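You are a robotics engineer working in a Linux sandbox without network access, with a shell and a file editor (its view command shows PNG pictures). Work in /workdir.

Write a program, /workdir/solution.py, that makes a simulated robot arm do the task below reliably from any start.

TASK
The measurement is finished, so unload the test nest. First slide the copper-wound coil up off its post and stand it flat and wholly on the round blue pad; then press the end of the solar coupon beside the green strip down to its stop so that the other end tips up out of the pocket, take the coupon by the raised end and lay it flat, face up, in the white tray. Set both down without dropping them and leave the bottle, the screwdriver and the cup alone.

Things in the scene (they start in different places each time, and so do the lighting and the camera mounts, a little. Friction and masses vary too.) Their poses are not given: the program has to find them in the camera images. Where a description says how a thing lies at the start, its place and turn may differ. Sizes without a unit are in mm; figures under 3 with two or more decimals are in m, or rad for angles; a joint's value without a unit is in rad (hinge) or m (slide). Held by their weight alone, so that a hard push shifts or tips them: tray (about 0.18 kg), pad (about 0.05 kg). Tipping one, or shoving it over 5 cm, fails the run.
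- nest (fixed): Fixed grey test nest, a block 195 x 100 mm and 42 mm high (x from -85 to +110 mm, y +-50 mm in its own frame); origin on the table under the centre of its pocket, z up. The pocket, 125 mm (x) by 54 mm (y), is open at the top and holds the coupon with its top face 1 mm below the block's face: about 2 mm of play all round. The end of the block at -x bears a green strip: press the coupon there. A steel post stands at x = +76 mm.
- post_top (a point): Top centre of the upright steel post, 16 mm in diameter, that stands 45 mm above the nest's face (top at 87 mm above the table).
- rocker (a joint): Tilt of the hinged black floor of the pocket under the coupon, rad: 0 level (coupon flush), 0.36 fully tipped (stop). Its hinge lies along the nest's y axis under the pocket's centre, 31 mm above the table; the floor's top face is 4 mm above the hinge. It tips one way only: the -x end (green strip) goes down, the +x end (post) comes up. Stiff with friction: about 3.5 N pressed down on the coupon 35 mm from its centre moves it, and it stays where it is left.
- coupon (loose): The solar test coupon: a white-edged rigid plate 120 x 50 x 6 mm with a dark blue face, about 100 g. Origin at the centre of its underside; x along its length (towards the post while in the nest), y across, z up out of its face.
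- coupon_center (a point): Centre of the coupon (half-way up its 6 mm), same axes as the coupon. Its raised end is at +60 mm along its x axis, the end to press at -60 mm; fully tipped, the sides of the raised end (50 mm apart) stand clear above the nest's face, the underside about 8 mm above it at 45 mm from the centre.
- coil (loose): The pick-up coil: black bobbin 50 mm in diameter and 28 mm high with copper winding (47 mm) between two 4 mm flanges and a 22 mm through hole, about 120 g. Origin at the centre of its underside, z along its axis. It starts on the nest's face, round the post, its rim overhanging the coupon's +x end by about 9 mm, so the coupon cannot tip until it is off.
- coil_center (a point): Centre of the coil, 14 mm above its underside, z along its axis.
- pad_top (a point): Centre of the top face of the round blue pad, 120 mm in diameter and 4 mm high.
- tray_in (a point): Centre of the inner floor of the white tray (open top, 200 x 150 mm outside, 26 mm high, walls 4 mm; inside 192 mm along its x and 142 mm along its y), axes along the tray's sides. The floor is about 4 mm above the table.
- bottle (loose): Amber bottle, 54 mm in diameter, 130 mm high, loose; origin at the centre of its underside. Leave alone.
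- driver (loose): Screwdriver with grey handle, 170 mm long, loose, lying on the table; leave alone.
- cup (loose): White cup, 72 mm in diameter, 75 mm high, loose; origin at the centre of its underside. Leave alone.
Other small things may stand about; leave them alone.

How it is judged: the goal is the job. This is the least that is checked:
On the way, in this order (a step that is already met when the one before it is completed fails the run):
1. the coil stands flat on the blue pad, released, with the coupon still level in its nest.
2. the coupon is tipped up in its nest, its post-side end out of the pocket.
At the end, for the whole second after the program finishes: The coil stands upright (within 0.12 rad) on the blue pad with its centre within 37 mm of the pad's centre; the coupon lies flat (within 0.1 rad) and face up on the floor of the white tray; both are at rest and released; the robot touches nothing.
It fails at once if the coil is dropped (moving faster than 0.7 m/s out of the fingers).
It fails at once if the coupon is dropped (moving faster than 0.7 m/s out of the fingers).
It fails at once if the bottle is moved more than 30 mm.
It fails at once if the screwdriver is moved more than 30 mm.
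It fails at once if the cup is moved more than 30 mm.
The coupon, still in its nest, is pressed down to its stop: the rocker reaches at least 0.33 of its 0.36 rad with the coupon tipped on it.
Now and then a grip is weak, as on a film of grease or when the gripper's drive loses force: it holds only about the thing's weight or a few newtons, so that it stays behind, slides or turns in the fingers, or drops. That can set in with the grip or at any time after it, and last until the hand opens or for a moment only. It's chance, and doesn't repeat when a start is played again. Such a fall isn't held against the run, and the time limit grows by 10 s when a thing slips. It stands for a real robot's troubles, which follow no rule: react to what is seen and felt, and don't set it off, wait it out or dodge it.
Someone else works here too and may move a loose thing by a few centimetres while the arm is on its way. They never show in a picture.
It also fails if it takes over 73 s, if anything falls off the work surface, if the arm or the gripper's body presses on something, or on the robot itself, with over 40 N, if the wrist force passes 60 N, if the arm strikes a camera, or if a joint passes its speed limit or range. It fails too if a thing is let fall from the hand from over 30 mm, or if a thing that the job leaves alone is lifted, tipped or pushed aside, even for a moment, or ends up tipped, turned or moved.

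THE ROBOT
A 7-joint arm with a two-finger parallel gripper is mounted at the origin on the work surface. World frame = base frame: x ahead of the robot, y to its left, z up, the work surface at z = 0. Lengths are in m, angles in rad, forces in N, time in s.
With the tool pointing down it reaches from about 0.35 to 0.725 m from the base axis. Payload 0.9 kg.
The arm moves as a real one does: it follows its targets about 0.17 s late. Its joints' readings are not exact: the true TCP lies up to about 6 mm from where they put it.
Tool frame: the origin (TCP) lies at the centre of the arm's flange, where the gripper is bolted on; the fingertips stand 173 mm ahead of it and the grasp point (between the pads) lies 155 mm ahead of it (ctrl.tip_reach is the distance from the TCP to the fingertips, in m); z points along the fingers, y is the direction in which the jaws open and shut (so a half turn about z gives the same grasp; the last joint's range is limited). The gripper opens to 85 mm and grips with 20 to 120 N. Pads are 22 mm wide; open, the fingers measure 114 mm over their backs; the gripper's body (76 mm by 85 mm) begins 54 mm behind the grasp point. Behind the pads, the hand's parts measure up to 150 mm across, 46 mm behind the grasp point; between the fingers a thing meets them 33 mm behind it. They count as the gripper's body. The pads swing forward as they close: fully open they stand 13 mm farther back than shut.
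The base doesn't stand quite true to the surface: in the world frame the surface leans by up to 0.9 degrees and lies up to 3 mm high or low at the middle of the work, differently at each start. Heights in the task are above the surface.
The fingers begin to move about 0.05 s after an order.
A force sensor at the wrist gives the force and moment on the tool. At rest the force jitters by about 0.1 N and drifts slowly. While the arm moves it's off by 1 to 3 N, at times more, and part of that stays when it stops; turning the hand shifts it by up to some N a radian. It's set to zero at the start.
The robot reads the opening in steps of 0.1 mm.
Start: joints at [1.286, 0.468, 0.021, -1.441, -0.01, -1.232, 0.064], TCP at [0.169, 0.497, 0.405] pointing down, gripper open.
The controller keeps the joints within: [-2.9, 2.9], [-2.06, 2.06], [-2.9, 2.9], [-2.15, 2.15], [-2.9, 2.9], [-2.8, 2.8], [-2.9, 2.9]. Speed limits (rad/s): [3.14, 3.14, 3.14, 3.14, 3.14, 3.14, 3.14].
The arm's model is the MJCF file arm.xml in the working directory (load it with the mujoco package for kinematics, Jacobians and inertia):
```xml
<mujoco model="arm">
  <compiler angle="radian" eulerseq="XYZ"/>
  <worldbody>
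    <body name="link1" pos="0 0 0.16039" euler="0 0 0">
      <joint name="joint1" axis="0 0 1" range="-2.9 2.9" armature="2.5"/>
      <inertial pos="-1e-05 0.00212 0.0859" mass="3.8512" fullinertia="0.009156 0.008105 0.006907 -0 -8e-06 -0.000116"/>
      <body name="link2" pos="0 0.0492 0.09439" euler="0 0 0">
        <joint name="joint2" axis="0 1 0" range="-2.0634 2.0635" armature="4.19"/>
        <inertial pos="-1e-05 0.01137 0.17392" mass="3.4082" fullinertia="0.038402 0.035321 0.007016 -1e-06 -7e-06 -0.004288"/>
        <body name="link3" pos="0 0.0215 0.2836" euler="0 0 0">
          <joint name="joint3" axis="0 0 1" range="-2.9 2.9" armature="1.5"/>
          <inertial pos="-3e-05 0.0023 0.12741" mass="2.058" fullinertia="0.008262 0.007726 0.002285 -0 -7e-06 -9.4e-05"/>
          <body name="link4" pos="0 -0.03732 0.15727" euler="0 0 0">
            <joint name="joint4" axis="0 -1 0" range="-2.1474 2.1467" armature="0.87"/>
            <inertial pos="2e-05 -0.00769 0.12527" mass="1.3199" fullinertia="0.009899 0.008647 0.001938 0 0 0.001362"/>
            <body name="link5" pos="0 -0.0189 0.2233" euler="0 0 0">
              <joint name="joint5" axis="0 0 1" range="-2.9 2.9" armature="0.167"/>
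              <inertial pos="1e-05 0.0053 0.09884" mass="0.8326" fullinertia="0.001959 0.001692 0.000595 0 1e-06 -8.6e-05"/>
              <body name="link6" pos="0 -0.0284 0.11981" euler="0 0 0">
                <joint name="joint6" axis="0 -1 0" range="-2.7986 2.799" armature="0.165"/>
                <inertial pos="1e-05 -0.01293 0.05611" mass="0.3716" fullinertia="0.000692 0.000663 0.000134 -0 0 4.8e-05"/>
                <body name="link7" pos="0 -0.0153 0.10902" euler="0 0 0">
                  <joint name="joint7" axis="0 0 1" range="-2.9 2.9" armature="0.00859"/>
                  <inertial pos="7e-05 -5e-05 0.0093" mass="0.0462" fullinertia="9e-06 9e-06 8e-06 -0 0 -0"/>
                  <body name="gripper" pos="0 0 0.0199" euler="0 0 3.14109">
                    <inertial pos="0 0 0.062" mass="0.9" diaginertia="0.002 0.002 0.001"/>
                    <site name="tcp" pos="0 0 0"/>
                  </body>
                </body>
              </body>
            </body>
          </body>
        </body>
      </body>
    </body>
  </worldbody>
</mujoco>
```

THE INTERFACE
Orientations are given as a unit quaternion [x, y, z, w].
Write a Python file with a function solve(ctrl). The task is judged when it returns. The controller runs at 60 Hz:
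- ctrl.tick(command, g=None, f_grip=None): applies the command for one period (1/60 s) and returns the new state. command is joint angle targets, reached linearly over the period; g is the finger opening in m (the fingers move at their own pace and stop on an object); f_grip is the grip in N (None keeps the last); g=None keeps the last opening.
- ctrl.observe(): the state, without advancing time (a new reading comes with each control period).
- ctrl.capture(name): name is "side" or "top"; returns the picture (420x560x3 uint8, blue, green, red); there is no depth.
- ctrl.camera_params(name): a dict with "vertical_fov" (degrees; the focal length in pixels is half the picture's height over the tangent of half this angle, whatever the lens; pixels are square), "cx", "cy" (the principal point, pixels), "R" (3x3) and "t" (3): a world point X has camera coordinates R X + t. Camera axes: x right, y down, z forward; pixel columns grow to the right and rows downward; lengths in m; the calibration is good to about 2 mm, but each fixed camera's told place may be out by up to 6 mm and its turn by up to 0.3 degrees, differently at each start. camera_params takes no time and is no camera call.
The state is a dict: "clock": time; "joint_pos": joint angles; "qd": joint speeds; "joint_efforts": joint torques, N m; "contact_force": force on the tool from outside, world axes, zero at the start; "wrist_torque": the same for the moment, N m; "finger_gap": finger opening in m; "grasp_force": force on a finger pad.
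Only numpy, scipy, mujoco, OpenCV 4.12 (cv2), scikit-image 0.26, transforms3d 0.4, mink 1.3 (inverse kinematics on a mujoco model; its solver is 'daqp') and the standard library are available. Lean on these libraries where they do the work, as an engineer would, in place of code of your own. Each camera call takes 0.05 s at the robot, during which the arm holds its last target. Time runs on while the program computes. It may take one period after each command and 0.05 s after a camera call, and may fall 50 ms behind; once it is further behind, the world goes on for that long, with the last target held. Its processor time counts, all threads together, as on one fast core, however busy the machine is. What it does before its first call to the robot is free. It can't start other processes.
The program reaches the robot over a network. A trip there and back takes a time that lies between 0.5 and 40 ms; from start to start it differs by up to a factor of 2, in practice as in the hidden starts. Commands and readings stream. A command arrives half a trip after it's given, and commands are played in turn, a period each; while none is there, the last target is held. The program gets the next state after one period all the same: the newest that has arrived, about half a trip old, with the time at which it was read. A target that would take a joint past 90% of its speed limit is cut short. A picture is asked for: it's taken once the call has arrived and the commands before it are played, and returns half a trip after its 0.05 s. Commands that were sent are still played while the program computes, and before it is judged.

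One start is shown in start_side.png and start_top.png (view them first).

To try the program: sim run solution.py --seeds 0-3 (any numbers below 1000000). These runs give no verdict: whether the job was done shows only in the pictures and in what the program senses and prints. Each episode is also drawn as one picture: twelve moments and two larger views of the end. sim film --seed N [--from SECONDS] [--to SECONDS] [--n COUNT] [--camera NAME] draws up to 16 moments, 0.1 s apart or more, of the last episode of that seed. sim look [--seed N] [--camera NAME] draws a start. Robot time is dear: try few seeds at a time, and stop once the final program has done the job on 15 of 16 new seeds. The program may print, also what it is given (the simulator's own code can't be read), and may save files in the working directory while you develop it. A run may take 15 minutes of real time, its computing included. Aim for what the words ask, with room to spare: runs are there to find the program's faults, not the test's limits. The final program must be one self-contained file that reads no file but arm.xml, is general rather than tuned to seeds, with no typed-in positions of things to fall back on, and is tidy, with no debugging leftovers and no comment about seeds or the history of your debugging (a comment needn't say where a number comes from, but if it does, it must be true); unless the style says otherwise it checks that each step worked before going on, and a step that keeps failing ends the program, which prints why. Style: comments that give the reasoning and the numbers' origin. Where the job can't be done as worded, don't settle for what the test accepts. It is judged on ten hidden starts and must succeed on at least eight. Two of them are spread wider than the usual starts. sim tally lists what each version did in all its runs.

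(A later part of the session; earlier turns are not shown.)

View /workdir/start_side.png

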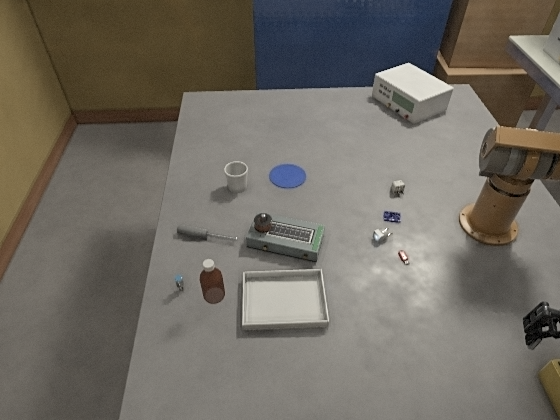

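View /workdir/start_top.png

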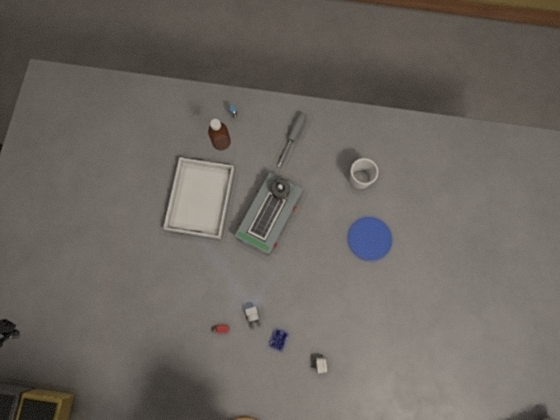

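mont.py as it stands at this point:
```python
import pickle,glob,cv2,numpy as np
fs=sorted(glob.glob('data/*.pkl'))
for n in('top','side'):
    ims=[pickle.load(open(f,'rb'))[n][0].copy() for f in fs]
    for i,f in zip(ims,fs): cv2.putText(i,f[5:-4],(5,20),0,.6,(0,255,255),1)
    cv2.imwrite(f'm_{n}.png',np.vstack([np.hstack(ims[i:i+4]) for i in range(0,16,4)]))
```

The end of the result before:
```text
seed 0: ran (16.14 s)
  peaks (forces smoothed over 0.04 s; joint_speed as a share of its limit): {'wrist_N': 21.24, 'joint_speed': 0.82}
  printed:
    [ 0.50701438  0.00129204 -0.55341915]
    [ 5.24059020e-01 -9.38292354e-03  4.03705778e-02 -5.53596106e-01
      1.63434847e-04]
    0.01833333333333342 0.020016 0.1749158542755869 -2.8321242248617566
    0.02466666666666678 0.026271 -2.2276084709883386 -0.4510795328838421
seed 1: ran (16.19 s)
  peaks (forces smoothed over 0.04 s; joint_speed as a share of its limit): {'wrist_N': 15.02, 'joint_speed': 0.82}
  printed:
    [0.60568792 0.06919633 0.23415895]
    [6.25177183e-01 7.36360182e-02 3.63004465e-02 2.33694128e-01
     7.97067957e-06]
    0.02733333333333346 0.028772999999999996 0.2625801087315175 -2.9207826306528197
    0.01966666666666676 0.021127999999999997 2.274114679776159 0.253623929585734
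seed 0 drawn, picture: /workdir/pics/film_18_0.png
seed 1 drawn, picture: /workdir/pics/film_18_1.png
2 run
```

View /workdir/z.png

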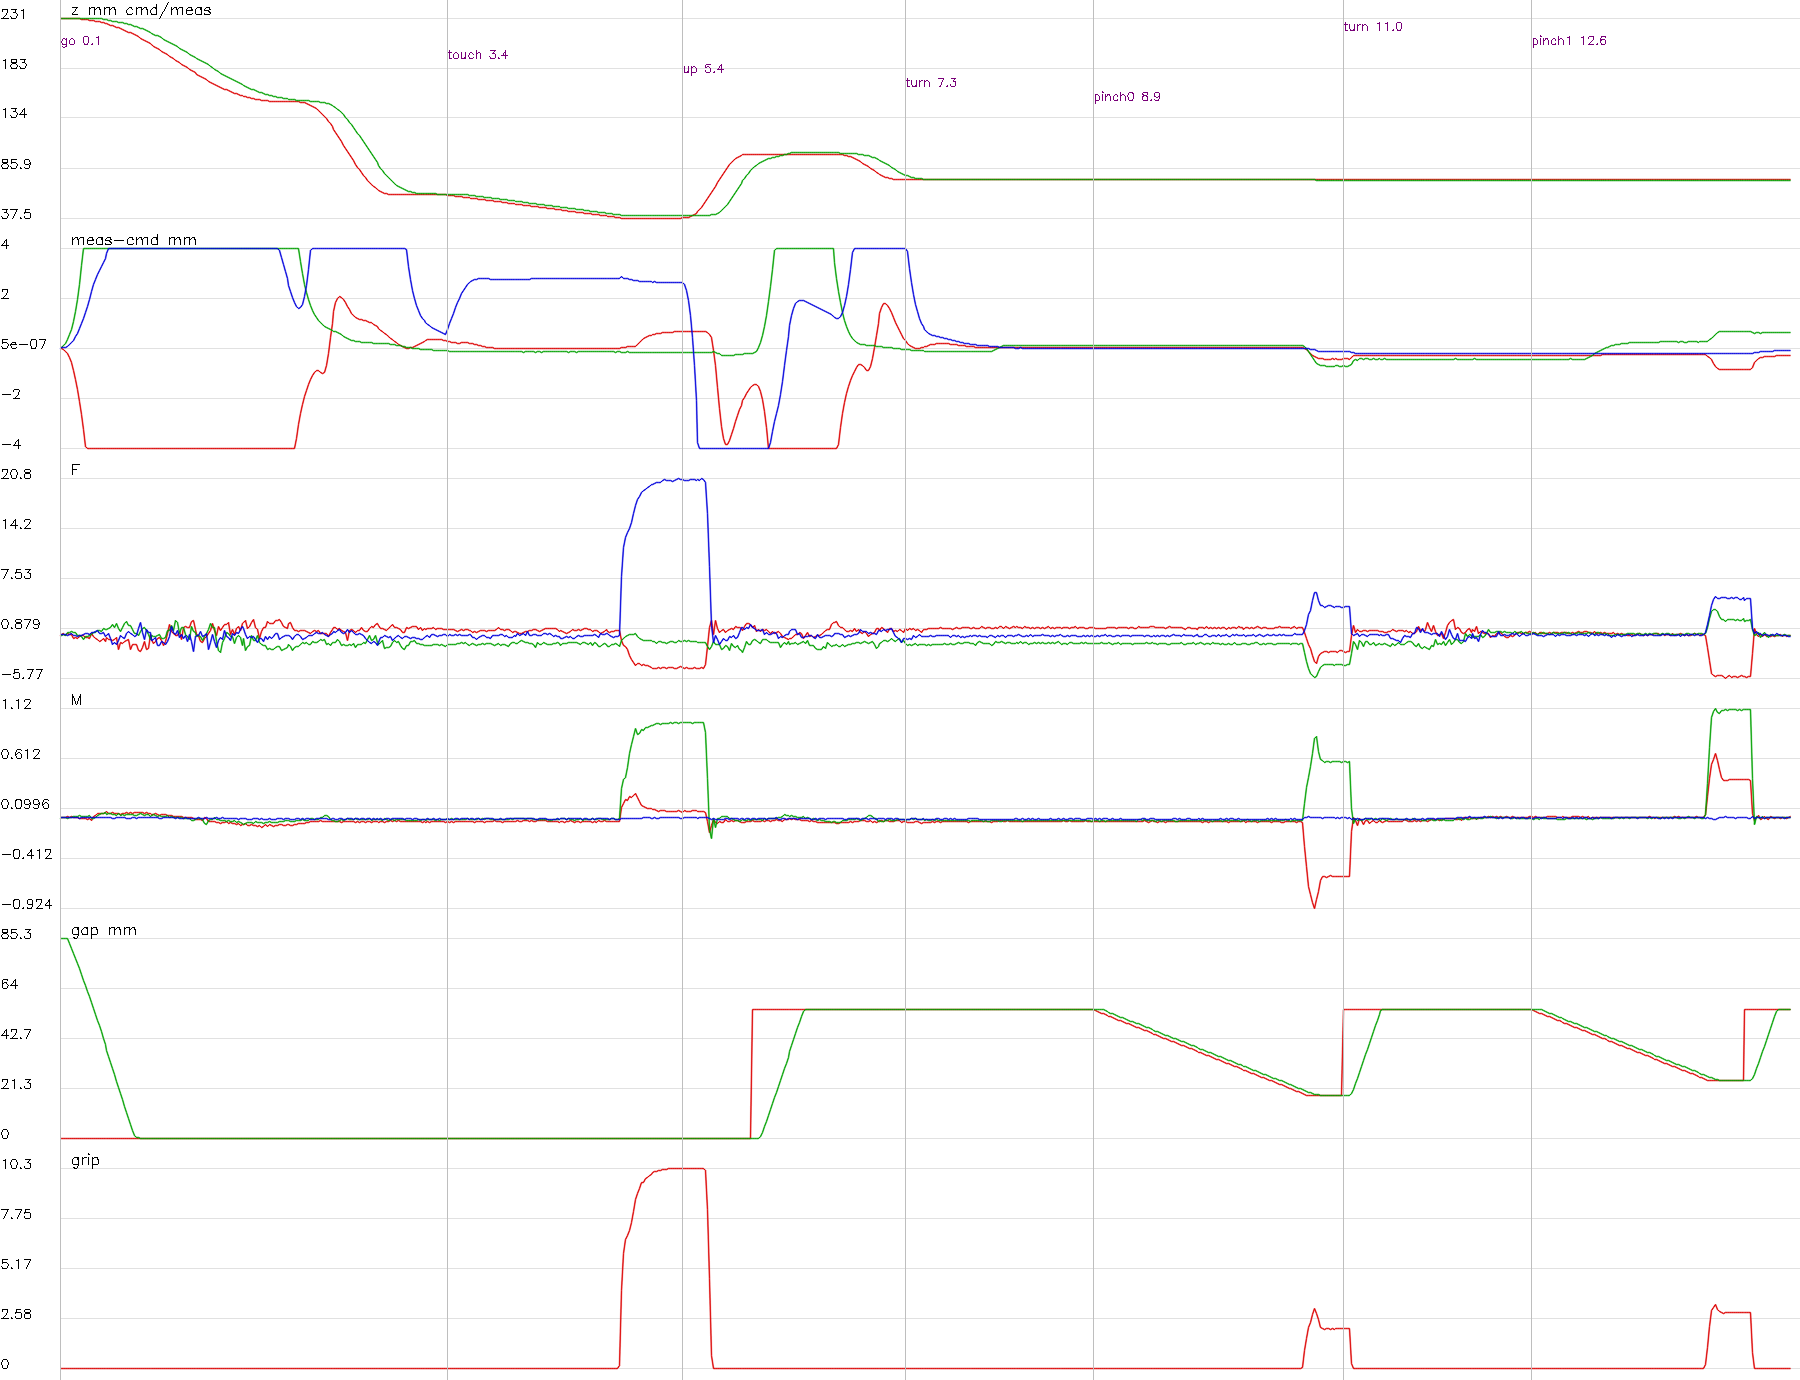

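```bash
cd /workdir; cat > solution.py <<'E'
"""Unload the test nest: coil onto the blue pad, then the coupon into the white tray."""
import itertools

import cv2
import mink
import mujoco
import numpy as np
from scipy.spatial.transform import Rotation

cv2.setNumThreads(1)  # the time of all threads counts, so more of them gain nothing

DT = 1 / 60
NEST_H, POST_X, POST_R, POST_H = 0.042, 0.076, 0.008, 0.087
COUPON_TOP, HINGE_H, STOP = 0.041, 0.031, 0.36
COIL_R, COIL_H = 0.025, 0.028
PAD_R, PAD_H = 0.060, 0.004
TRAY_H, TRAY_FLOOR = 0.026, 0.004
CUP_R, CUP_H, BOTTLE_R, BOTTLE_H = 0.036, 0.075, 0.027, 0.130
AREA = (0.22, 0.92, -0.58, 0.58)
TRAVEL_Z = 0.155
WIDTH = 0.050
OPEN = 0.072
GRIP = 40.0


class Failure(Exception):
    """A step that could not be done; ends the program."""


class Lost(Exception):
    """The thing being carried is no longer between the fingers."""


# ---------------------------------------------------------------- pictures

class View:
    def __init__(self, image, params, shift=np.zeros(3), arm_parts=()):
        self.f = image.shape[0] / 2 / np.tan(np.radians(params["vertical_fov"]) / 2)
        self.centre = np.array([params["cx"], params["cy"]])
        self.R = np.array(params["R"])
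        self.t = np.array(params["t"]) - self.R @ shift
        b, g, r = cv2.split(image.astype(np.float32) + 10)
        self.light = np.log((b + g + r) / 3)
        self.green = np.log(g / np.maximum(b, r))
        self.blue = np.log(b / r)
        self.red = np.log(r / g)
        self.free = np.zeros_like(b)
        self.free[2:-2, 2:-2] = 1
        for a, z, radius in arm_parts:
            for point in np.linspace(a, z, 12):
                depth = (self.R @ point + self.t)[2]
                cv2.circle(self.free, self.project(point).round().astype(int).tolist(),
                           round(self.f * radius / max(depth, 0.1)), 0, -1)

    def project(self, points):
        c = points @ self.R.T + self.t
        return self.centre + self.f * c[..., :2] / np.maximum(c[..., 2:], 0.05)

    def sample(self, channel, points):
        uv = self.project(points).astype(np.float32)
        return [cv2.remap(image, uv, None, cv2.INTER_LINEAR, borderMode=cv2.BORDER_REPLICATE)
                for image in (getattr(self, channel), self.free)]

    def contrast(self, channel, poses, high, low, scale):
        a, seen_a = self.sample(channel, placed(poses, high))
        b, seen_b = self.sample(channel, placed(poses, low))
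        return (np.tanh((a - b) / scale) * seen_a * seen_b).mean(1)


def plane(z, step):
    x, y = np.meshgrid(np.arange(*AREA[:2], step), np.arange(*AREA[2:], step), indexing="ij")
    return np.dstack([x, y, np.full_like(x, z)])


def placed(poses, points):
    c, s = np.cos(poses[:, 2:3]), np.sin(poses[:, 2:3])
    x, y, z = points.T
    return np.dstack([poses[:, 0:1] + c * x - s * y, poses[:, 1:2] + s * x + c * y, z + 0 * c])


def rectangle(hx, hy, z, n=10, x0=0.0):
    u, one = np.linspace(-0.85, 0.85, n), np.ones(n)
    x = hx * np.r_[u, u, one, -one] + x0
    y = hy * np.r_[one, -one, u, u]
    normals = np.repeat([[0, 1, 0], [0, -1, 0], [1, 0, 0], [-1, 0, 0]], n, 0)
    return np.c_[x, y, np.full(4 * n, z)], normals


def circle(r, z, n=32, x0=0.0):
    a = np.arange(n) * 2 * np.pi / n
    normals = np.c_[np.cos(a), np.sin(a), np.zeros(n)]
    return r * normals + [x0, 0, z], normals


def climb(score, pose, step, rounds=4, span=2):
    step = np.array(step, float)
    for _ in range(rounds):
        moves = itertools.product(*[range(-span, span + 1) if s else (0,) for s in step])
        poses = pose + np.array(list(moves)) * step
        scores = score(poses)
        pose, step, span = poses[scores.argmax()], step / 2.5, 2
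    return pose, scores.max()


def peaks(values, points, count, apart):
    values, found = values.copy(), []
    for _ in range(count):
        best = points[np.unravel_index(values.argmax(), values.shape)]
        found.append(np.array([best[0], best[1], 0.0]))
        values[np.linalg.norm(points - best, axis=2) < apart] = -np.inf
    return found


def blobs(view, channel, z, size, count, sign=1):
    points = plane(z, 0.004)
    value, seen = view.sample(channel, points)
    n = round(size / 0.004) | 1

    def mean(k):
        return cv2.blur(value * seen, (k, k)) / (cv2.blur(seen, (k, k)) + 1e-3)

    return peaks(sign * (mean(n) - mean(3 * n)) * cv2.blur(seen, (n, n)), points, count, size)


def best_fit(score, starts, step, **options):
    return max((climb(score, start, step, **options) for start in starts), key=lambda fit: fit[1])


def nest_score(view, poses):
    p, n = rectangle(0.007, 0.045, NEST_H, x0=-0.075)
    score = view.contrast("green", poses, p - 0.003 * n, p + 0.003 * n, 0.3)
    p, n = rectangle(0.0575, 0.023, COUPON_TOP, n=20)
    p, n = p[p[:, 0] < 0.042], n[p[:, 0] < 0.042]
    return (score + view.contrast("light", poses, p, p - 0.005 * n, 1)
            + view.contrast("light", poses, p, p + 0.004 * n, 1))


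def find_nest(view):
    points = plane(NEST_H, 0.003)
    green = cv2.GaussianBlur(view.sample("green", points)[0], (0, 0), 1)
    peak = np.unravel_index(cv2.blur(green, (7, 7)).argmax(), green.shape)
    labels = cv2.connectedComponents((green > (green[peak] + np.median(green)) / 2).astype(np.uint8))[1]
    strip = points[labels == labels[peak]][:, :2]
    middle = strip.mean(0)
    across = np.linalg.eigh((strip - middle).T @ (strip - middle))[1][:, 0]
    starts = [np.r_[middle + 0.075 * d, np.arctan2(d[1], d[0])] for d in (across, -across)]
    return best_fit(lambda poses: nest_score(view, poses), starts, (0.002, 0.002, 0.025), rounds=5)


def find_pad(views, near=None):
    p, n = circle(PAD_R, PAD_H, 48)

    def score(poses):
        return sum(v.contrast("blue", poses, p - 0.005 * n, p + 0.005 * n, 0.4) for v in views)

    starts = blobs(views[0], "blue", PAD_H, 0.09, 2) if near is None else [near]
    return best_fit(score, starts, (0.005, 0.005, 0), span=16)


def find_tray(views, near=None):
    p, n = rectangle(0.098, 0.073, TRAY_H, n=6)
    q, m = rectangle(0.098, 0.073, TRAY_H, n=16)

    def rough(poses):
        return sum(v.contrast("light", poses, p - 0.014 * n, p + 0.010 * n, 0.2) for v in views)

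    def fine(poses):
        return sum(v.contrast("light", poses, q, q + 0.006 * m, 0.3) for v in views)

    if near is None:
        spots = blobs(views[0], "light", TRAY_FLOOR, 0.13, 4)
        starts = [climb(rough, spot, (0.008, 0.008, np.pi / 13), rounds=2, span=6)[0] for spot in spots]
    else:
        starts = [near, climb(rough, near, (0.009, 0.009, 0.07), rounds=2, span=7)[0]]
    return best_fit(fine, starts, (0.003, 0.003, 0.03), rounds=3, span=4)


def find_bottle(views, near=None):
    body, n = circle(BOTTLE_R, 0.05, 16)
    cap, _ = circle(0.006, BOTTLE_H, 16)

    def score(poses):
        return sum(v.contrast("red", poses, body - 0.015 * n, body + 0.03 * n, 0.2)
                   + v.contrast("light", poses, cap, body - 0.015 * n, 0.6) for v in views)

    starts = blobs(views[0], "red", 0.05, 0.045, 3) if near is None else [near]
    return best_fit(score, starts, (0.005, 0.005, 0), rounds=2, span=6 if near is None else 12)


def find_cup(views, near=None):
    p, n = circle(CUP_R - 0.002, CUP_H, 24)

    def score(poses):
        return sum(v.contrast("light", poses, p, p + 0.007 * n, 0.2)
                   + 0.5 * v.contrast("light", poses, p, p - 0.007 * n, 0.2) for v in views)

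    if near is not None:
        return climb(score, near, (0.003, 0.003, 0), rounds=2, span=20)
    points = plane(CUP_H, 0.003)
    light = views[0].sample("light", points)[0]
    ridge = np.tanh((light - cv2.blur(light, (7, 7))) / 0.05)
    ring = cv2.circle(np.zeros((27, 27), np.float32), (13, 13), 11, 1, 1)
    starts = peaks(cv2.filter2D(ridge, -1, ring), points, 4, 0.05)
    return best_fit(score, starts, (0.002, 0.002, 0), rounds=2)


# ---------------------------------------------------------------- the arm

def tool_rotation(yaw, lean):
    return Rotation.from_euler("ZY", [yaw, -lean]).as_matrix() * [1, -1, -1]


def pad_setback(gap):
    return 0.0572 - np.sqrt(0.0575 ** 2 - (gap / 2 - 0.0055) ** 2)


def wrap(angle, period):
    return (angle + period / 2) % period - period / 2


class Arm:
    def __init__(self, ctrl):
        self.model = mujoco.MjModel.from_xml_path("arm.xml")
        self.data = mujoco.MjData(self.model)
        self.ik = mink.Configuration(self.model)
        self.task = mink.FrameTask("tcp", "site", 1.0, 0.3, lm_damping=1e-3)
        self.posture = mink.PostureTask(self.model, cost=[0, 0, 0.01, 0, 0, 0, 0])
        self.posture.set_target(np.zeros(7))
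        self.limits = [mink.ConfigurationLimit(self.model, min_distance_from_limits=0.03)]
        self.ctrl = ctrl
        self.reach = ctrl.tip_reach
        self.state = ctrl.observe()
        self.ik.update(self.state["joint_pos"])
        self.pose = self.measured()
        self.opening, self.grip = self.gap, GRIP
        self.carrying = False

    @property
    def gap(self):
        return self.state["finger_gap"]

    @property
    def force(self):
        return np.array(self.state["contact_force"])

    def measured(self):
        self.data.qpos[:] = self.state["joint_pos"]
        mujoco.mj_kinematics(self.model, self.data)
        R = self.data.site_xmat[0].reshape(3, 3)
        yaw, pitch, _ = Rotation.from_matrix(R * [1, -1, -1]).as_euler("ZYX")
        return np.r_[self.data.site_xpos[0] + self.reach * R[:, 2], yaw, -pitch]

    def parts(self):
        tip = self.measured()[:3]
        body = [self.data.body(f"link{i}").xpos.copy() for i in (2, 4, 6)]
        flange = self.data.site_xpos[0].copy()
        _, y, z = self.data.site_xmat[0].reshape(3, 3).T
        parts = [(body[0], body[1], 0.085), (body[1], body[2], 0.07), (body[2], flange + 0.06 * z, 0.052)]
        for side in (y, -y):
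            parts.append((flange + 0.08 * z + 0.035 * side, tip - 0.06 * z + (self.gap / 2 + 0.015) * side, 0.024))
            parts.append((tip - 0.06 * z + (self.gap / 2 + 0.008) * side, tip - 0.01 * z + (self.gap / 2 + 0.005) * side, 0.015))
        return parts

    def tick(self, pose=None):
        if pose is not None:
            self.pose = np.array(pose, float)
            R = tool_rotation(*self.pose[3:])
            self.task.set_target(mink.SE3.from_rotation_and_translation(
                mink.SO3.from_matrix(R), self.pose[:3] - self.reach * R[:, 2]))
            for _ in range(2):
                self.ik.integrate_inplace(mink.solve_ik(
                    self.ik, [self.task, self.posture], DT, "daqp", damping=1e-6, limits=self.limits), DT)
        self.state = self.ctrl.tick(self.ik.q, g=self.opening, f_grip=self.grip)

    def wait(self, seconds):
        for _ in range(round(seconds / DT)):
            self.tick()

    def move(self, goal, speed=0.5, settle=0.0):
        start, change = self.pose, np.array(goal) - self.pose
        distance = np.linalg.norm(change[:3])
        seconds = max(0.25, 1.875 * distance / speed, np.sqrt(5.8 * distance / 1.2),
                      1.875 * abs(change[3]) / 2.0, 1.875 * abs(change[4]) / 0.8)
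        for u in np.linspace(0, 1, int(seconds / DT) + 2)[1:]:
            self.tick(start + change * u ** 3 * (10 - 15 * u + 6 * u * u))
        self.wait(settle)

    def rise(self, z, **options):
        self.move(np.r_[self.pose[:2], z, self.pose[3:]], **options)

    def fingers(self, opening):
        self.opening = opening
        self.wait(0.12 + abs(self.gap - opening) / 0.14)

    def descend(self, floor, speed=0.015, limit=3.0):
        base = self.force[2]
        while self.pose[2] > floor:
            self.tick(self.pose - [0, 0, speed * DT, 0, 0])
            if self.force[2] - base > limit:
                touch = self.measured()[2]
                self.tick(np.r_[self.pose[:2], touch, self.pose[3:]])
                return touch
            base += 0.02 * (self.force[2] - base)
        return None


# ---------------------------------------------------------------- the job

class Job:
    def __init__(self, ctrl):
        self.ctrl, self.arm = ctrl, Arm(ctrl)
        self.shift = {"top": np.zeros(3), "side": np.zeros(3)}

    def say(self, text):
        print(f"{self.arm.state['clock']:5.1f} s  {text}")

    def look(self):
        parts = self.arm.parts()
        images = {name: self.ctrl.capture(name) for name in self.shift}
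        return [View(images[name], self.ctrl.camera_params(name), self.shift[name], parts) for name in images]

    def at_nest(self, x, z, turn=0.0, lean=0.0):
        yaw = self.nest[2]
        return np.r_[self.nest[:2] + x * np.array([np.cos(yaw), np.sin(yaw)]), self.table + z, yaw + turn, lean]

    def survey(self):
        top, side = self.look()
        self.nest, score = find_nest(top)
        if score < 0.7:
            raise Failure("the nest with its coupon is not to be seen")
        by_side, s2 = climb(lambda poses: nest_score(side, poses), self.nest, (0.002, 0.002, 0), span=10)
        self.shift["side"][:2] = self.nest[:2] - by_side[:2]
        side.t -= side.R @ self.shift["side"]
        views = top, side
        (self.pad, a), (self.tray, b) = find_pad(views), find_tray(views)
        (self.cup, c), (self.bottle, d) = find_cup(views), find_bottle(views)
        self.table = 0.0
        self.say(f"nest {self.nest.round(3)} {score:.2f} {s2:.2f} pad {self.pad.round(3)} {a:.2f} tray {self.tray.round(3)} {b:.2f} cup {self.cup.round(3)} {c:.2f} bottle {self.bottle.round(3)} {d:.2f}")

    def feel_post(self):
        arm = self.arm
        turn = np.pi / 2 if self.nest[2] < 0.3 else -np.pi / 2
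        arm.opening = 0.0
        arm.move(self.at_nest(0.02, TRAVEL_Z, turn))
        arm.move(self.at_nest(0.02, COUPON_TOP + 0.015, turn), settle=0.3)
        touch = arm.descend(COUPON_TOP - 0.018)
        if touch is None:
            raise Failure("felt no coupon where the nest was seen")
        self.table = touch - COUPON_TOP
        arm.move(self.at_nest(0.02, POST_H + 0.008, turn))
        arm.opening = 0.058
        arm.move(self.at_nest(POST_X, POST_H + 0.008, turn))
        seen = self.nest.copy()
        for turn in (turn, 0.0):
            arm.move(self.at_nest(POST_X, POST_H - 0.012, turn), settle=0.35)
            jaw = tool_rotation(*arm.pose[3:])[:, 1]
            base = arm.force
            while abs(push := (arm.force - base) @ jaw) < 1.5 and arm.state["grasp_force"] < 3:
                if arm.gap < 2 * POST_R - 0.003:
                    raise Failure("the fingers found no post")
                arm.opening = max(arm.opening - 0.028 * DT, 0)
                arm.tick()
            self.nest[:2] += np.sign(push) * max(arm.gap / 2 - POST_R, 0) * jaw[:2]
            arm.opening = 0.052
            arm.wait(0.15)
        error = self.nest - seen
        for shift in self.shift.values():
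            shift += error
        for thing in (self.pad, self.tray, self.cup, self.bottle):
            thing += error
        self.say(f"post felt {(error[:2] * 1e3).round(1)} mm, table {self.table * 1e3:.1f}")

    def close(self):
        arm = self.arm
        arm.fingers(WIDTH + 0.010)
        while arm.opening > WIDTH - 0.008:
            arm.opening -= 0.04 * DT
            arm.tick()
        arm.opening = 0.0
        arm.wait(0.3)
        self.say(f"closed {arm.gap * 1e3:.1f} {arm.state['grasp_force']:.1f} {arm.force.round(1)}")

    def release(self):
        arm = self.arm
        self.say(f"release {arm.gap * 1e3:.1f} {arm.state['grasp_force']:.1f} {arm.measured().round(4)}")
        arm.opening = arm.gap
        while arm.opening < WIDTH + 0.006:
            arm.opening += 0.02 * DT
            arm.tick()
        arm.fingers(0.066)

    def coil(self):
        arm = self.arm
        arm.fingers(OPEN)
        arm.move(self.at_nest(POST_X, NEST_H + 0.003 - pad_setback(WIDTH)), settle=0.2)
        self.close()
        arm.rise(self.table + POST_H + 0.018, speed=0.09)
        arm.move(np.r_[self.pad[:2], arm.pose[2:]], speed=0.3)
        arm.rise(self.table + 0.05, settle=0.25)
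        self.pad, s = find_pad(self.look(), self.pad)
        self.say(f"pad {self.pad.round(3)} {s:.2f}")
        arm.move(np.r_[self.pad[:2], self.table + 0.018, arm.pose[3:]], settle=0.3)
        arm.descend(self.table - 0.015)
        arm.wait(0.15)
        self.release()
        arm.rise(TRAVEL_Z, settle=0.2)
        self.look()

    def press(self):
        arm = self.arm
        arm.opening = 0.0
        arm.move(self.at_nest(-0.046, TRAVEL_Z))
        arm.move(self.at_nest(-0.046, COUPON_TOP + 0.004), settle=0.3)
        base = arm.force[2]
        while arm.force[2] - base < 14 and arm.pose[2] > self.table + 0.022:
            arm.tick(arm.pose - [0, 0, 0.008 * DT, 0, 0])
        self.say(f"pressed {(arm.measured()[2] - self.table) * 1e3:.1f} {arm.force[2] - base:.1f}")
        arm.move(self.at_nest(-0.046, 0.105), settle=0.2)
        self.look()

    def coupon(self):
        arm = self.arm
        c, s = np.cos(STOP), np.sin(STOP)

        def on_coupon(along, up):
            h = 0.004 + up
            return self.at_nest(along * c - h * s, HINGE_H + along * s + h * c, lean=STOP)

        arm.opening = OPEN
        arm.move(on_coupon(0.045, 0.045))
        arm.move(on_coupon(0.045, -0.0025 - pad_setback(WIDTH)), settle=0.3)
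        self.close()
        arm.move(arm.pose + [0, 0, 0.04, 0, 0], speed=0.08)
        arm.move(np.r_[arm.pose[:2], self.table + 0.11, arm.pose[3], 0.03], settle=0.2)
        self.look()
        yaw = arm.pose[3] + wrap(self.tray[2] - arm.pose[3], np.pi)

        def over(z):
            return np.r_[self.tray[:2] + 0.045 * np.array([np.cos(yaw), np.sin(yaw)]), self.table + z, yaw, 0.03]

        arm.move(over(0.11), speed=0.3, settle=0.25)
        self.tray, sc = find_tray(self.look(), self.tray)
        self.say(f"tray {self.tray.round(3)} {sc:.2f}")
        yaw += wrap(self.tray[2] - yaw, np.pi)
        arm.move(over(0.016), settle=0.3)
        arm.descend(self.table - 0.015)
        arm.wait(0.15)
        self.release()
        arm.rise(TRAVEL_Z, settle=0.2)
        self.look()

    def run(self):
        self.survey()
        self.feel_post()
        self.coil()
        self.press()
        self.coupon()


def solve(ctrl):
    try:
        Job(ctrl).run()
    except Failure as why:
        print("stopped:", why)
E
cat > t3.py <<'E'
from solution import *
import pickle,glob,time
ims=[]
for f in sorted(glob.glob('data/*.pkl')):
    d=pickle.load(open(f,'rb'))
    class C:
        tip_reach=.1734
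        observe=lambda s:d['s']; capture=lambda s,n:d[n][0]; camera_params=lambda s,n:d[n+'_p']
    j=Job(C()); t=time.time(); j.survey(); print('   ',round(time.time()-t,2), j.shift['side'].round(4), 'cup-post',np.hypot(*(j.cup[:2]-j.at_nest(.076,0)[:2])).round(3),'bot-post',np.hypot(*(j.bottle[:2]-j.at_nest(.076,0)[:2])).round(3),'cup-pad',np.hypot(*(j.cup-j.pad)[:2]).round(3))
    v=j.look()[0]; im=cv2.resize(d['top'][0],None,fx=1.5,fy=1.5)
    for p,T in((j.nest,rectangle(.06,.025,.041)),(j.pad,circle(.06,.004)),(j.tray,rectangle(.1,.075,.026)),(j.cup,circle(.036,.075,12)),(j.bottle,circle(.014,.13,8))):
        for u in v.project(placed(p[None],T[0]))[0]: cv2.circle(im,(u*1.5+.25).round().astype(int).tolist(),1,(0,0,255),-1)
    ims.append(im[100:500,130:730])
cv2.imwrite('z.png',np.vstack([np.hstack(ims[i:i+4]) for i in range(0,16,4)]))
E
python t3.py
```

View /workdir/z.png

```text
  0.4 s  nest [ 0.507  0.002 -0.542] 1.40 1.33 pad [0.577 0.229 0.   ] 1.62 tray [ 0.454 -0.207 -0.193] 1.60 cup [ 0.743 -0.216  0.   ] 1.64 bottle [0.767 0.195 0.   ] 3.35
    0.18 [0.0069 0.0004 0.    ] cup-post 0.247 bot-post 0.304 cup-pad 0.476
  0.4 s  nest [ 0.5    0.076 -0.092] 1.33 1.31 pad [0.482 0.308 0.   ] 1.55 tray [ 0.643 -0.278  0.08 ] 1.40 cup [0.722 0.196 0.   ] 2.58 bottle [ 0.801 -0.229  0.   ] 3.62
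    0.17 [-0.0031 -0.0066  0.    ] cup-post 0.194 bot-post 0.374 cup-pad 0.264
  0.4 s  nest [0.606 0.069 0.242] 1.36 1.34 pad [ 0.547 -0.371  0.   ] 1.58 tray [ 0.584  0.319 -0.025] 1.81 cup [ 0.771 -0.212  0.   ] 2.13 bottle [0.767 0.24  0.   ] 3.61
    0.17 [-0.0032  0.008   0.    ] cup-post 0.313 bot-post 0.176 cup-pad 0.275
  0.4 s  nest [0.429 0.05  0.367] 1.38 1.31 pad [ 0.547 -0.21   0.   ] 1.61 tray [0.578 0.384 0.272] 1.61 cup [ 0.785 -0.237  0.   ] 1.82 bottle [0.739 0.2   0.   ] 3.21
    0.18 [-0.0002 -0.0065  0.    ] cup-post 0.425 bot-post 0.269 cup-pad 0.24
  0.4 s  nest [ 0.484  0.043 -0.079] 1.30 1.21 pad [ 0.479 -0.277  0.   ] 1.45 tray [ 0.432  0.241 -0.078] 1.73 cup [0.722 0.25  0.   ] 1.91 bottle [ 0.765 -0.209  0.   ] 3.25
    0.18 [-0.004  0.001  0.   ] cup-post 0.268 bot-post 0.32 cup-pad 0.58
  0.4 s  nest [ 0.483  0.093 -0.077] 1.42 1.12 pad [ 0.421 -0.402  0.   ] 1.55 tray [ 0.638  0.243 -1.401] 0.67 cup [0.686 0.107 0.   ] 2.54 bottle [ 0.732 -0.226  0.   ] 3.22
    0.18 [-0.0127 -0.0001  0.    ] cup-post 0.129 bot-post 0.358 cup-pad 0.574
  0.4 s  nest [0.592 0.009 0.012] 1.44 1.26 pad [0.516 0.319 0.   ] 1.59 tray [ 0.446 -0.33   0.204] 1.30 cup [ 0.72  -0.154  0.   ] 1.98 bottle [0.705 0.26  0.   ] 3.23
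    0.18 [-0.0021 -0.0015  0.    ] cup-post 0.172 bot-post 0.253 cup-pad 0.515
  0.4 s  nest [0.53  0.012 0.539] 1.37 1.08 pad [0.51  0.256 0.   ] 1.50 tray [ 0.47  -0.351  0.175] 1.37 cup [ 0.76  -0.194  0.   ] 1.49 bottle [0.724 0.214 0.   ] 3.40
    0.17 [ 0.0031 -0.0095  0.    ] cup-post 0.296 bot-post 0.207 cup-pad 0.515
  0.4 s  nest [ 0.529  0.004 -0.125] 1.21 1.29 pad [ 0.398 -0.235  0.   ] 1.51 tray [0.426 0.348 0.234] 1.79 cup [ 0.749 -0.188  0.   ] 2.64 bottle [0.804 0.223 0.   ] 3.10
    0.17 [ 0.0027 -0.0037  0.    ] cup-post 0.233 bot-post 0.303 cup-pad 0.355
  0.4 s  nest [ 0.593  0.019 -0.056] 1.18 1.25 pad [0.551 0.351 0.   ] 1.37 tray [ 0.521 -0.399 -0.049] 1.46 cup [0.753 0.224 0.   ] 2.61 bottle [ 0.776 -0.181  0.   ] 3.16
    0.17 [0.0082 0.005  0.    ] cup-post 0.225 bot-post 0.223 cup-pad 0.239
  0.4 s  nest [ 0.482  0.079 -0.277] 1.33 1.45 pad [0.567 0.397 0.   ] 1.61 tray [ 0.376 -0.375  0.17 ] 1.46 cup [0.713 0.21  0.   ] 2.44 bottle [ 0.766 -0.164  0.   ] 3.32
    0.17 [-0.0009 -0.0012  0.    ] cup-post 0.219 bot-post 0.307 cup-pad 0.237
  0.4 s  nest [ 0.449 -0.028 -0.046] 1.40 1.10 pad [ 0.561 -0.187  0.   ] 1.56 tray [0.502 0.371 0.035] 1.71 cup [ 0.734 -0.234  0.   ] 2.44 bottle [0.731 0.245 0.   ] 3.32
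    0.17 [-0.0031 -0.0017  0.    ] cup-post 0.291 bot-post 0.345 cup-pad 0.179
  0.4 s  nest [ 0.532  0.021 -0.476] 1.38 0.93 pad [0.544 0.307 0.   ] 1.47 tray [ 0.44  -0.199 -0.023] 1.42 cup [ 0.742 -0.179  0.   ] 2.44 bottle [0.748 0.211 0.   ] 3.65
    0.17 [-0.0011  0.0031  0.    ] cup-post 0.218 bot-post 0.269 cup-pad 0.525
  0.4 s  nest [ 0.639  0.041 -0.342] 1.26 1.02 pad [ 0.51  -0.308  0.   ] 1.38 tray [0.442 0.295 0.261] 1.54 cup [ 0.748 -0.256  0.   ] 1.65 bottle [0.748 0.18  0.   ] 3.04
    0.18 [ 0.002  -0.0077  0.    ] cup-post 0.274 bot-post 0.168 cup-pad 0.244
  0.4 s  nest [0.41  0.141 0.698] 1.54 0.84 pad [ 0.502 -0.23   0.   ] 1.36 tray [0.48  0.363 1.517] 0.83 cup [ 0.731 -0.216  0.   ] 2.44 bottle [0.73  0.167 0.   ] 3.22
    0.17 [0.0052 0.0065 0.    ] cup-post 0.484 bot-post 0.263 cup-pad 0.229
  0.4 s  nest [ 0.601 -0.075 -0.039] 1.29 1.35 pad [ 0.417 -0.201  0.   ] 1.64 tray [0.476 0.347 0.005] 1.67 cup [ 0.725 -0.207  0.   ] 2.63 bottle [0.738 0.247 0.   ] 3.42
    0.18 [-0.0057  0.0062  0.    ] cup-post 0.138 bot-post 0.331 cup-pad 0.308
```

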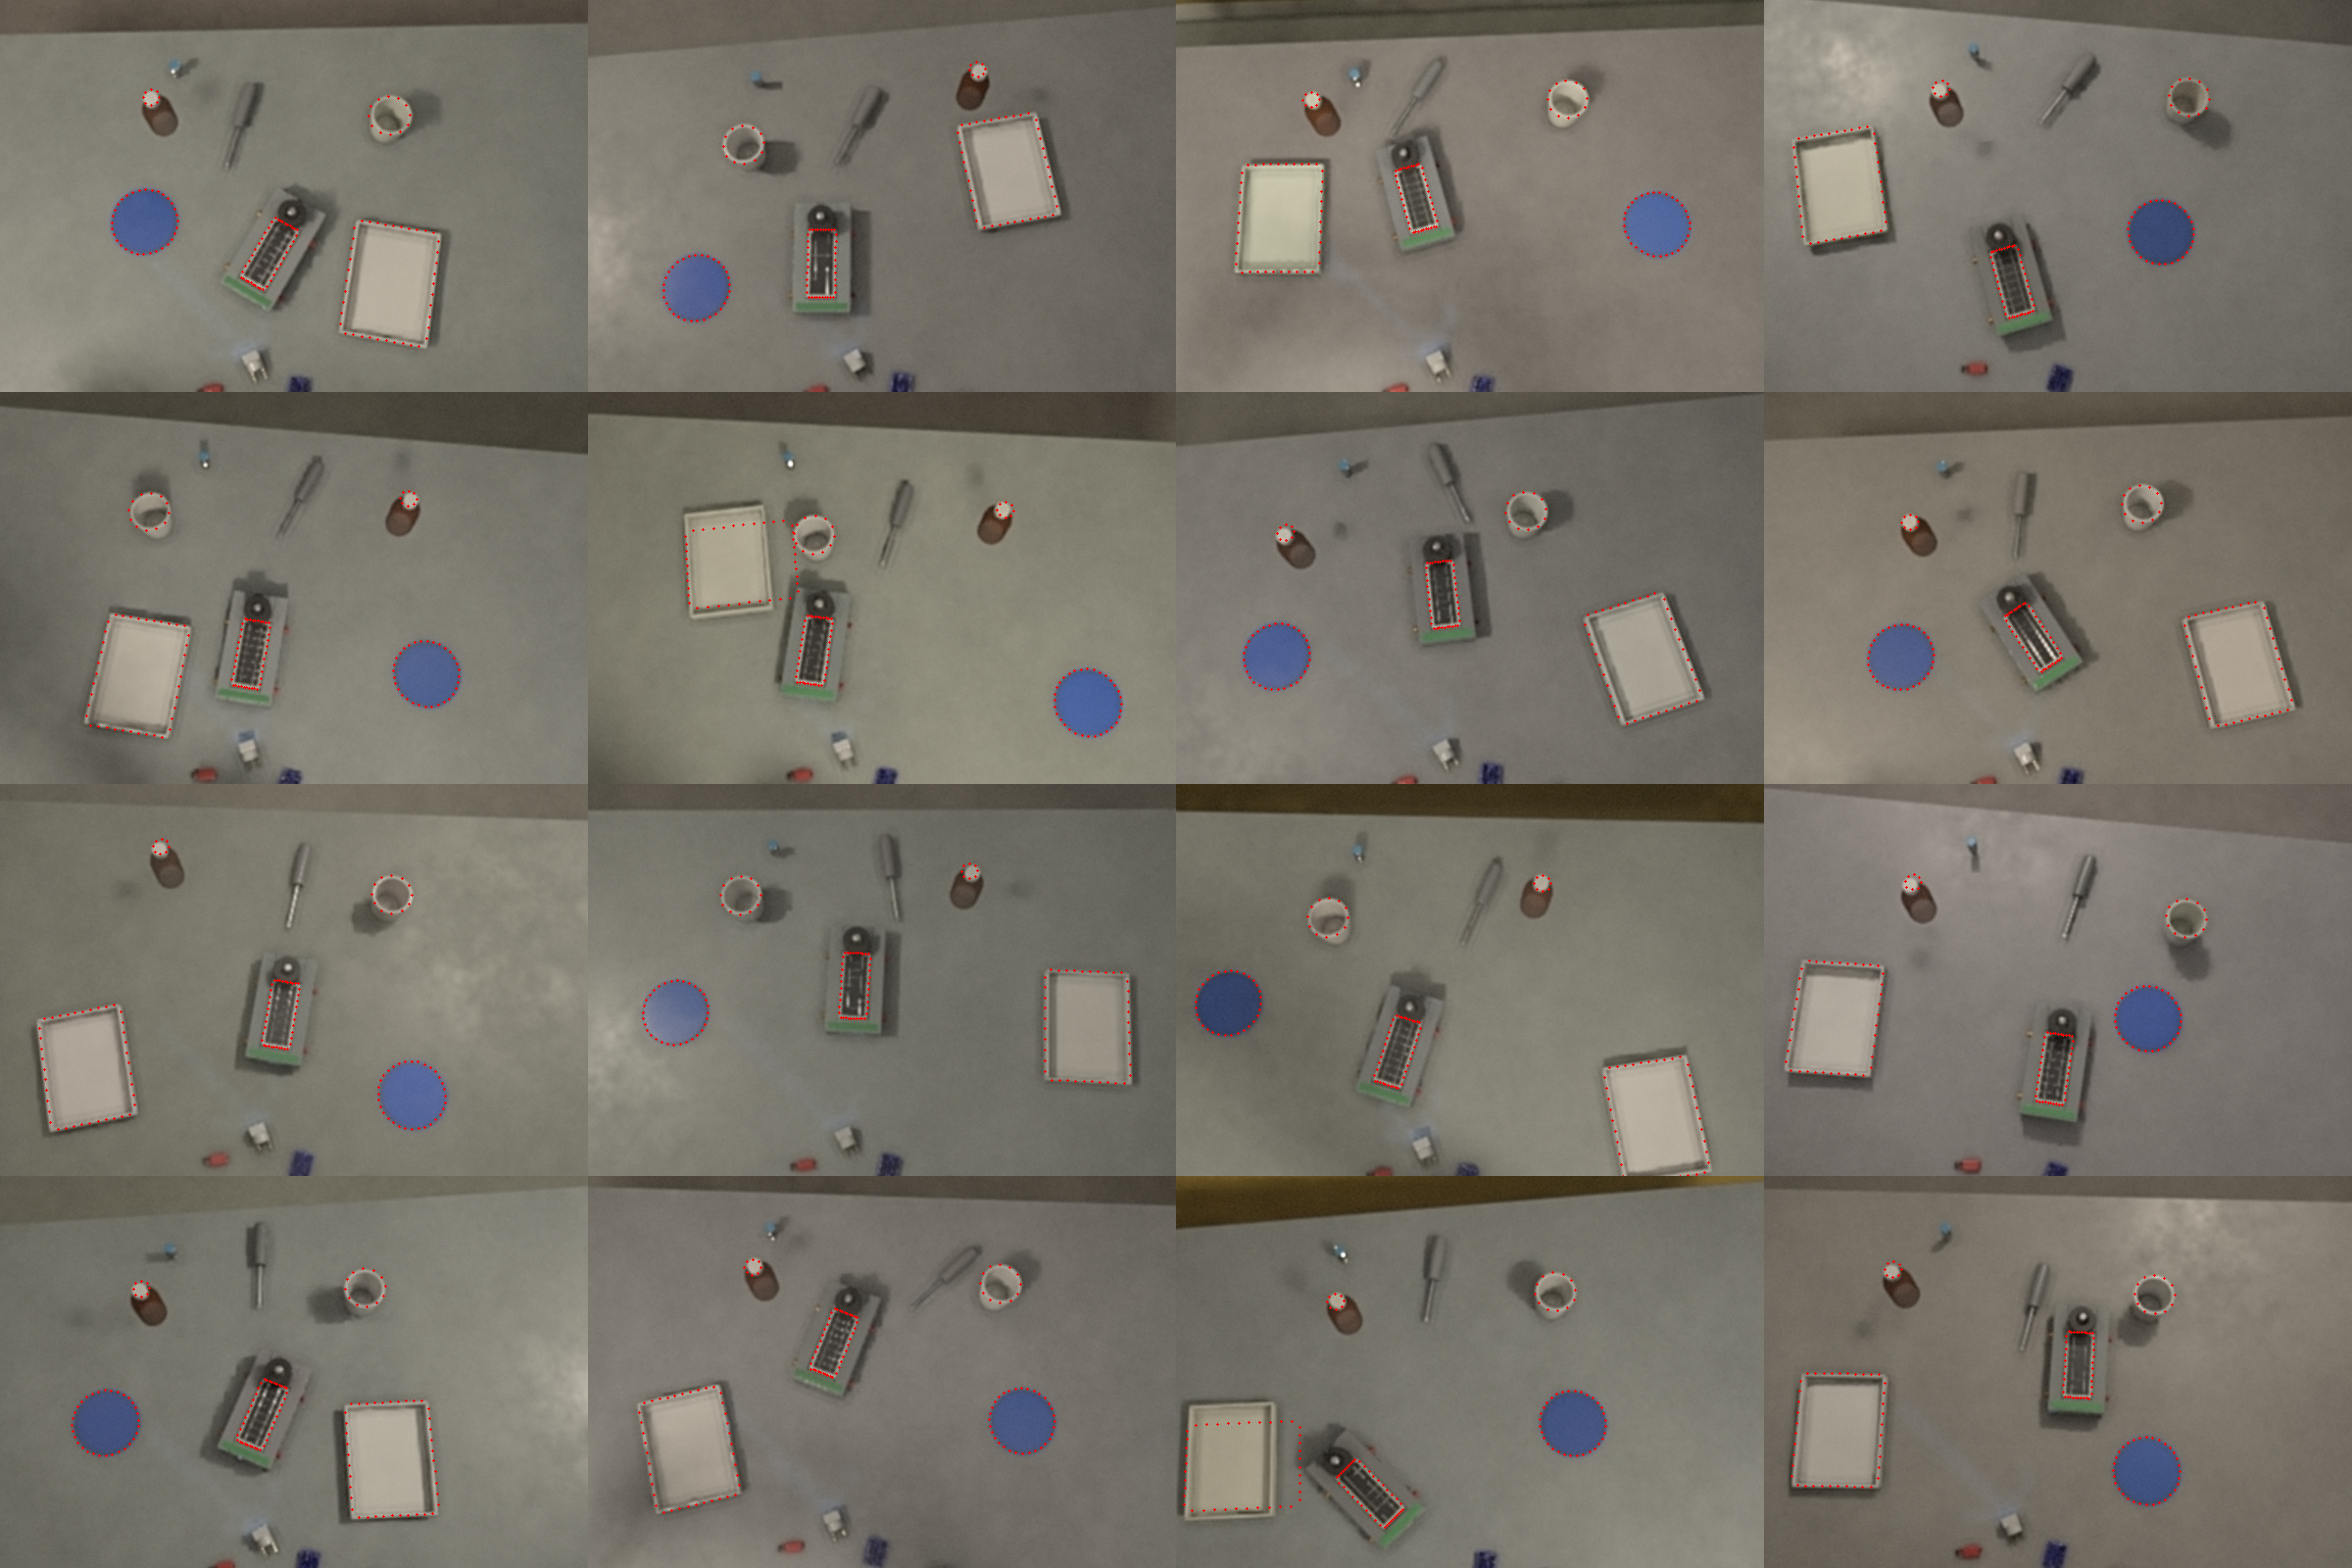

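```bash
cd /workdir; python - <<'E'
s=open('solution.py').read()
s=s.replace('''        return sum(v.contrast("light", poses, p - 0.014 * n, p + 0.010 * n, 0.2) for v in views)''','''        return sum(v.contrast("light", poses, p - inset * n, p + 0.009 * n, 0.2)
                   for v in views for inset in (0.0, 0.025))''')
s=s.replace('''        starts = [climb(rough, spot, (0.008, 0.008, np.pi / 13), rounds=2, span=6)[0] for spot in spots]''','''        starts = [climb(rough, spot + [0, 0, yaw], (0.008, 0.008, np.pi / 18), rounds=2, span=4)[0]
                  for spot in spots for yaw in (0, np.pi / 2)]''')
open('solution.py','w').write(s)
E
python t3.py | grep -o 'tray.*cup\|^    0\.[0-9]* '| paste - -
cat > dev.py <<'E'
import sys,pickle,os,traceback; sys.path.insert(0,'/workdir')
import numpy as np
import solution as S
class Spy:
    def __init__(s,c): s.c=c; s.tip_reach=c.tip_reach; s.log=[]; s.pics=[]; s.job=None
    def observe(s): return s.c.observe()
    def camera_params(s,n): return s.c.camera_params(n)
    def capture(s,n):
        im=s.c.capture(n); j=s.job
        s.pics.append(dict(n=n,im=im,p=s.c.camera_params(n),st=j.arm.state,shift=j.shift[n].copy(),tag=sys._getframe(2).f_code.co_name,known={k:np.copy(v) for k,v in vars(j).items() if k in('nest','pad','tray','cup','bottle','table')})); return im
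    def tick(s,q,g=None,f_grip=None):
        if hook: g,f_grip=hook(s,g,f_grip)
        st=s.c.tick(q,g=g,f_grip=f_grip); a=s.job.arm; a.state=st
        f=sys._getframe(2); tag=f.f_code.co_name+str(f.f_back.f_lineno)
        s.log.append((tag,np.r_[st['clock'],a.pose,a.measured(),st['contact_force'],st['wrist_torque'],g,st['finger_gap'],st['grasp_force']])); return st
hook=None
def solve(ctrl):
    spy=Spy(ctrl); j=spy.job=S.Job(spy)
    try: j.run()
    except S.Failure as e: print('STOPPED',e)
    finally:
        k='%05d'%(int(abs(ctrl.camera_params('top')['t'][0])*1e7)%100000); print('log',k)
        pickle.dump(spy.log,open('logs/l%s.pkl'%k,'wb')); pickle.dump(spy.pics,open('logs/p%s.pkl'%k,'wb'))
E
sim run dev.py --seeds 0-3
```

```text
tray [ 0.454 -0.207 -0.193] 1.60 cup	    0.24 
tray [ 0.643 -0.279  0.077] 1.40 cup	    0.24 
tray [ 0.584  0.32  -0.025] 1.81 cup	    0.23 
tray [0.578 0.384 0.272] 1.61 cup	    0.23 
tray [ 0.432  0.241 -0.077] 1.73 cup	    0.24 
tray [0.644 0.269 0.175] 1.64 cup	    0.23 
tray [ 0.446 -0.33   0.205] 1.30 cup	    0.23 
tray [ 0.47  -0.351  0.175] 1.37 cup	    0.23 
tray [0.426 0.347 0.232] 1.79 cup	    0.24 
tray [ 0.521 -0.399 -0.047] 1.46 cup	    0.23 
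tray [ 0.376 -0.375  0.175] 1.46 cup	    0.23 
tray [0.501 0.371 0.035] 1.71 cup	    0.23 
tray [ 0.44  -0.2   -0.025] 1.42 cup	    0.23 
tray [0.442 0.295 0.262] 1.53 cup	    0.23 
tray [ 0.492  0.386 -0.047] 1.59 cup	    0.23 
tray [0.476 0.348 0.005] 1.67 cup	    0.24 
seed 0: ran (37.61 s, 0.3 s of it while the program computed)
  peaks (forces smoothed over 0.04 s; joint_speed as a share of its limit): {'wrist_N': 25.34, 'joint_speed': 0.57}
  printed:
      0.0 s  nest [ 0.507  0.002 -0.542] 1.40 1.33 pad [0.577 0.23  0.   ] 1.62 tray [ 0.454 -0.207 -0.193] 1.60 cup [ 0.743 -0.216  0.   ] 1.65 bottle [0.766 0.197 0.   ] 3.36
     11.2 s  post felt [-5.8  0.2] mm, table -0.6
     13.2 s  closed 48.1 37.5 [-4.1  0.2 24.9]
     17.0 s  pad [0.572 0.229 0.   ] 1.01
     18.9 s  release 47.7 43.2 [ 5.721e-01  2.292e-01  6.000e-03 -5.422e-01  1.000e-04]
     25.3 s  pressed 27.6 14.9
     28.9 s  closed 48.6 41.4 [-0.6 -0.7  4.5]
     32.5 s  tray [ 0.449 -0.203 -0.197] 0.57
     34.5 s  release 48.5 42.7 [ 0.4934 -0.2122  0.0071 -0.1971  0.0306]
    log 60492
seed 1: ran (40.28 s, 0.31 s of it while the program computed)
  peaks (forces smoothed over 0.04 s; joint_speed as a share of its limit): {'wrist_N': 19.92, 'joint_speed': 0.57}
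  printed:
      0.0 s  nest [0.606 0.069 0.241] 1.35 1.34 pad [ 0.547 -0.371  0.   ] 1.58 tray [ 0.584  0.32  -0.025] 1.81 cup [ 0.771 -0.212  0.   ] 2.13 bottle [0.767 0.24  0.   ] 3.61
     11.4 s  post felt [ 4.3 -6.1] mm, table -4.7
     13.3 s  closed 47.5 38.6 [-4.7  0.6 15.4]
     18.4 s  pad [ 0.552 -0.375  0.   ] 0.68
     20.3 s  release 47.4 42.0 [ 5.518e-01 -3.748e-01  2.100e-03  2.409e-01  2.000e-04]
     27.2 s  pressed 28.0 14.5
     30.8 s  closed 48.6 41.5 [-2.8  0.2  3.4]
     34.6 s  tray [ 0.588  0.313 -0.03 ] 1.17
     37.2 s  release 48.6 46.0 [ 0.6333  0.312  -0.004  -0.0293  0.0302]
    log 80994
seed 2: ran (39.3 s, 0.3 s of it while the program computed)
  peaks (forces smoothed over 0.04 s; joint_speed as a share of its limit): {'wrist_N': 22.07, 'joint_speed': 0.57}; upsets: ['pad was moved 19 mm at 15.3 s']
  printed:
      0.0 s  nest [ 0.5    0.076 -0.092] 1.33 1.31 pad [0.483 0.308 0.   ] 1.55 tray [ 0.643 -0.279  0.077] 1.40 cup [0.722 0.196 0.   ] 2.59 bottle [ 0.801 -0.229  0.   ] 3.63
     11.1 s  post felt [-7.8  0.6] mm, table -3.2
     13.1 s  closed 47.7 38.6 [-2.4  1.6 15.7]
     16.8 s  pad [0.491 0.298 0.   ] 1.12
     18.8 s  release 47.5 42.5 [ 0.4916  0.2988  0.0032 -0.0918  0.0007]
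     25.2 s  pressed 27.2 15.1
     28.8 s  closed 48.6 41.5 [-1.4  0.7  4.1]
     33.5 s  tray [ 0.635 -0.273  0.082] 0.65
     36.2 s  release 48.6 46.3 [ 0.6802 -0.2692 -0.0059  0.0817  0.03  ]
    log 90037
seed 3: ran (40.07 s, 0.32 s of it while the program computed)
  peaks (forces smoothed over 0.04 s; joint_speed as a share of its limit): {'wrist_N': 25.44, 'joint_speed': 0.57}; upsets: ['pad was moved 25 mm at 3.2 s']
  printed:
      0.0 s  nest [0.429 0.05  0.37 ] 1.38 1.32 pad [ 0.547 -0.21   0.   ] 1.61 tray [0.578 0.384 0.272] 1.61 cup [ 0.784 -0.237  0.   ] 1.83 bottle [0.739 0.198 0.   ] 3.22
     11.6 s  post felt [-1.8  6.2] mm, table -7.0
     13.6 s  closed 48.4 17.8 [-0.1 -0.1 -1.6]
     17.5 s  pad [ 0.532 -0.183  0.   ] 0.73
     19.9 s  release 48.5 17.9 [ 0.5329 -0.1833 -0.0062  0.3701  0.0012]
     26.5 s  pressed 25.9 14.7
     30.1 s  closed 48.6 41.6 [ 0.1 -0.4  0.8]
     34.7 s  tray [0.575 0.39  0.265] 1.07
     37.0 s  release 48.4 45.0 [ 0.6189  0.4014 -0.0024  0.2652  0.03  ]
    log 67225
seed 0 drawn, picture: /workdir/pics/film_22_0.png
seed 1 drawn, picture: /workdir/pics/film_22_1.png
seed 2 drawn, picture: /workdir/pics/film_22_2.png
seed 3 drawn, picture: /workdir/pics/film_22_3.png
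4 run
```

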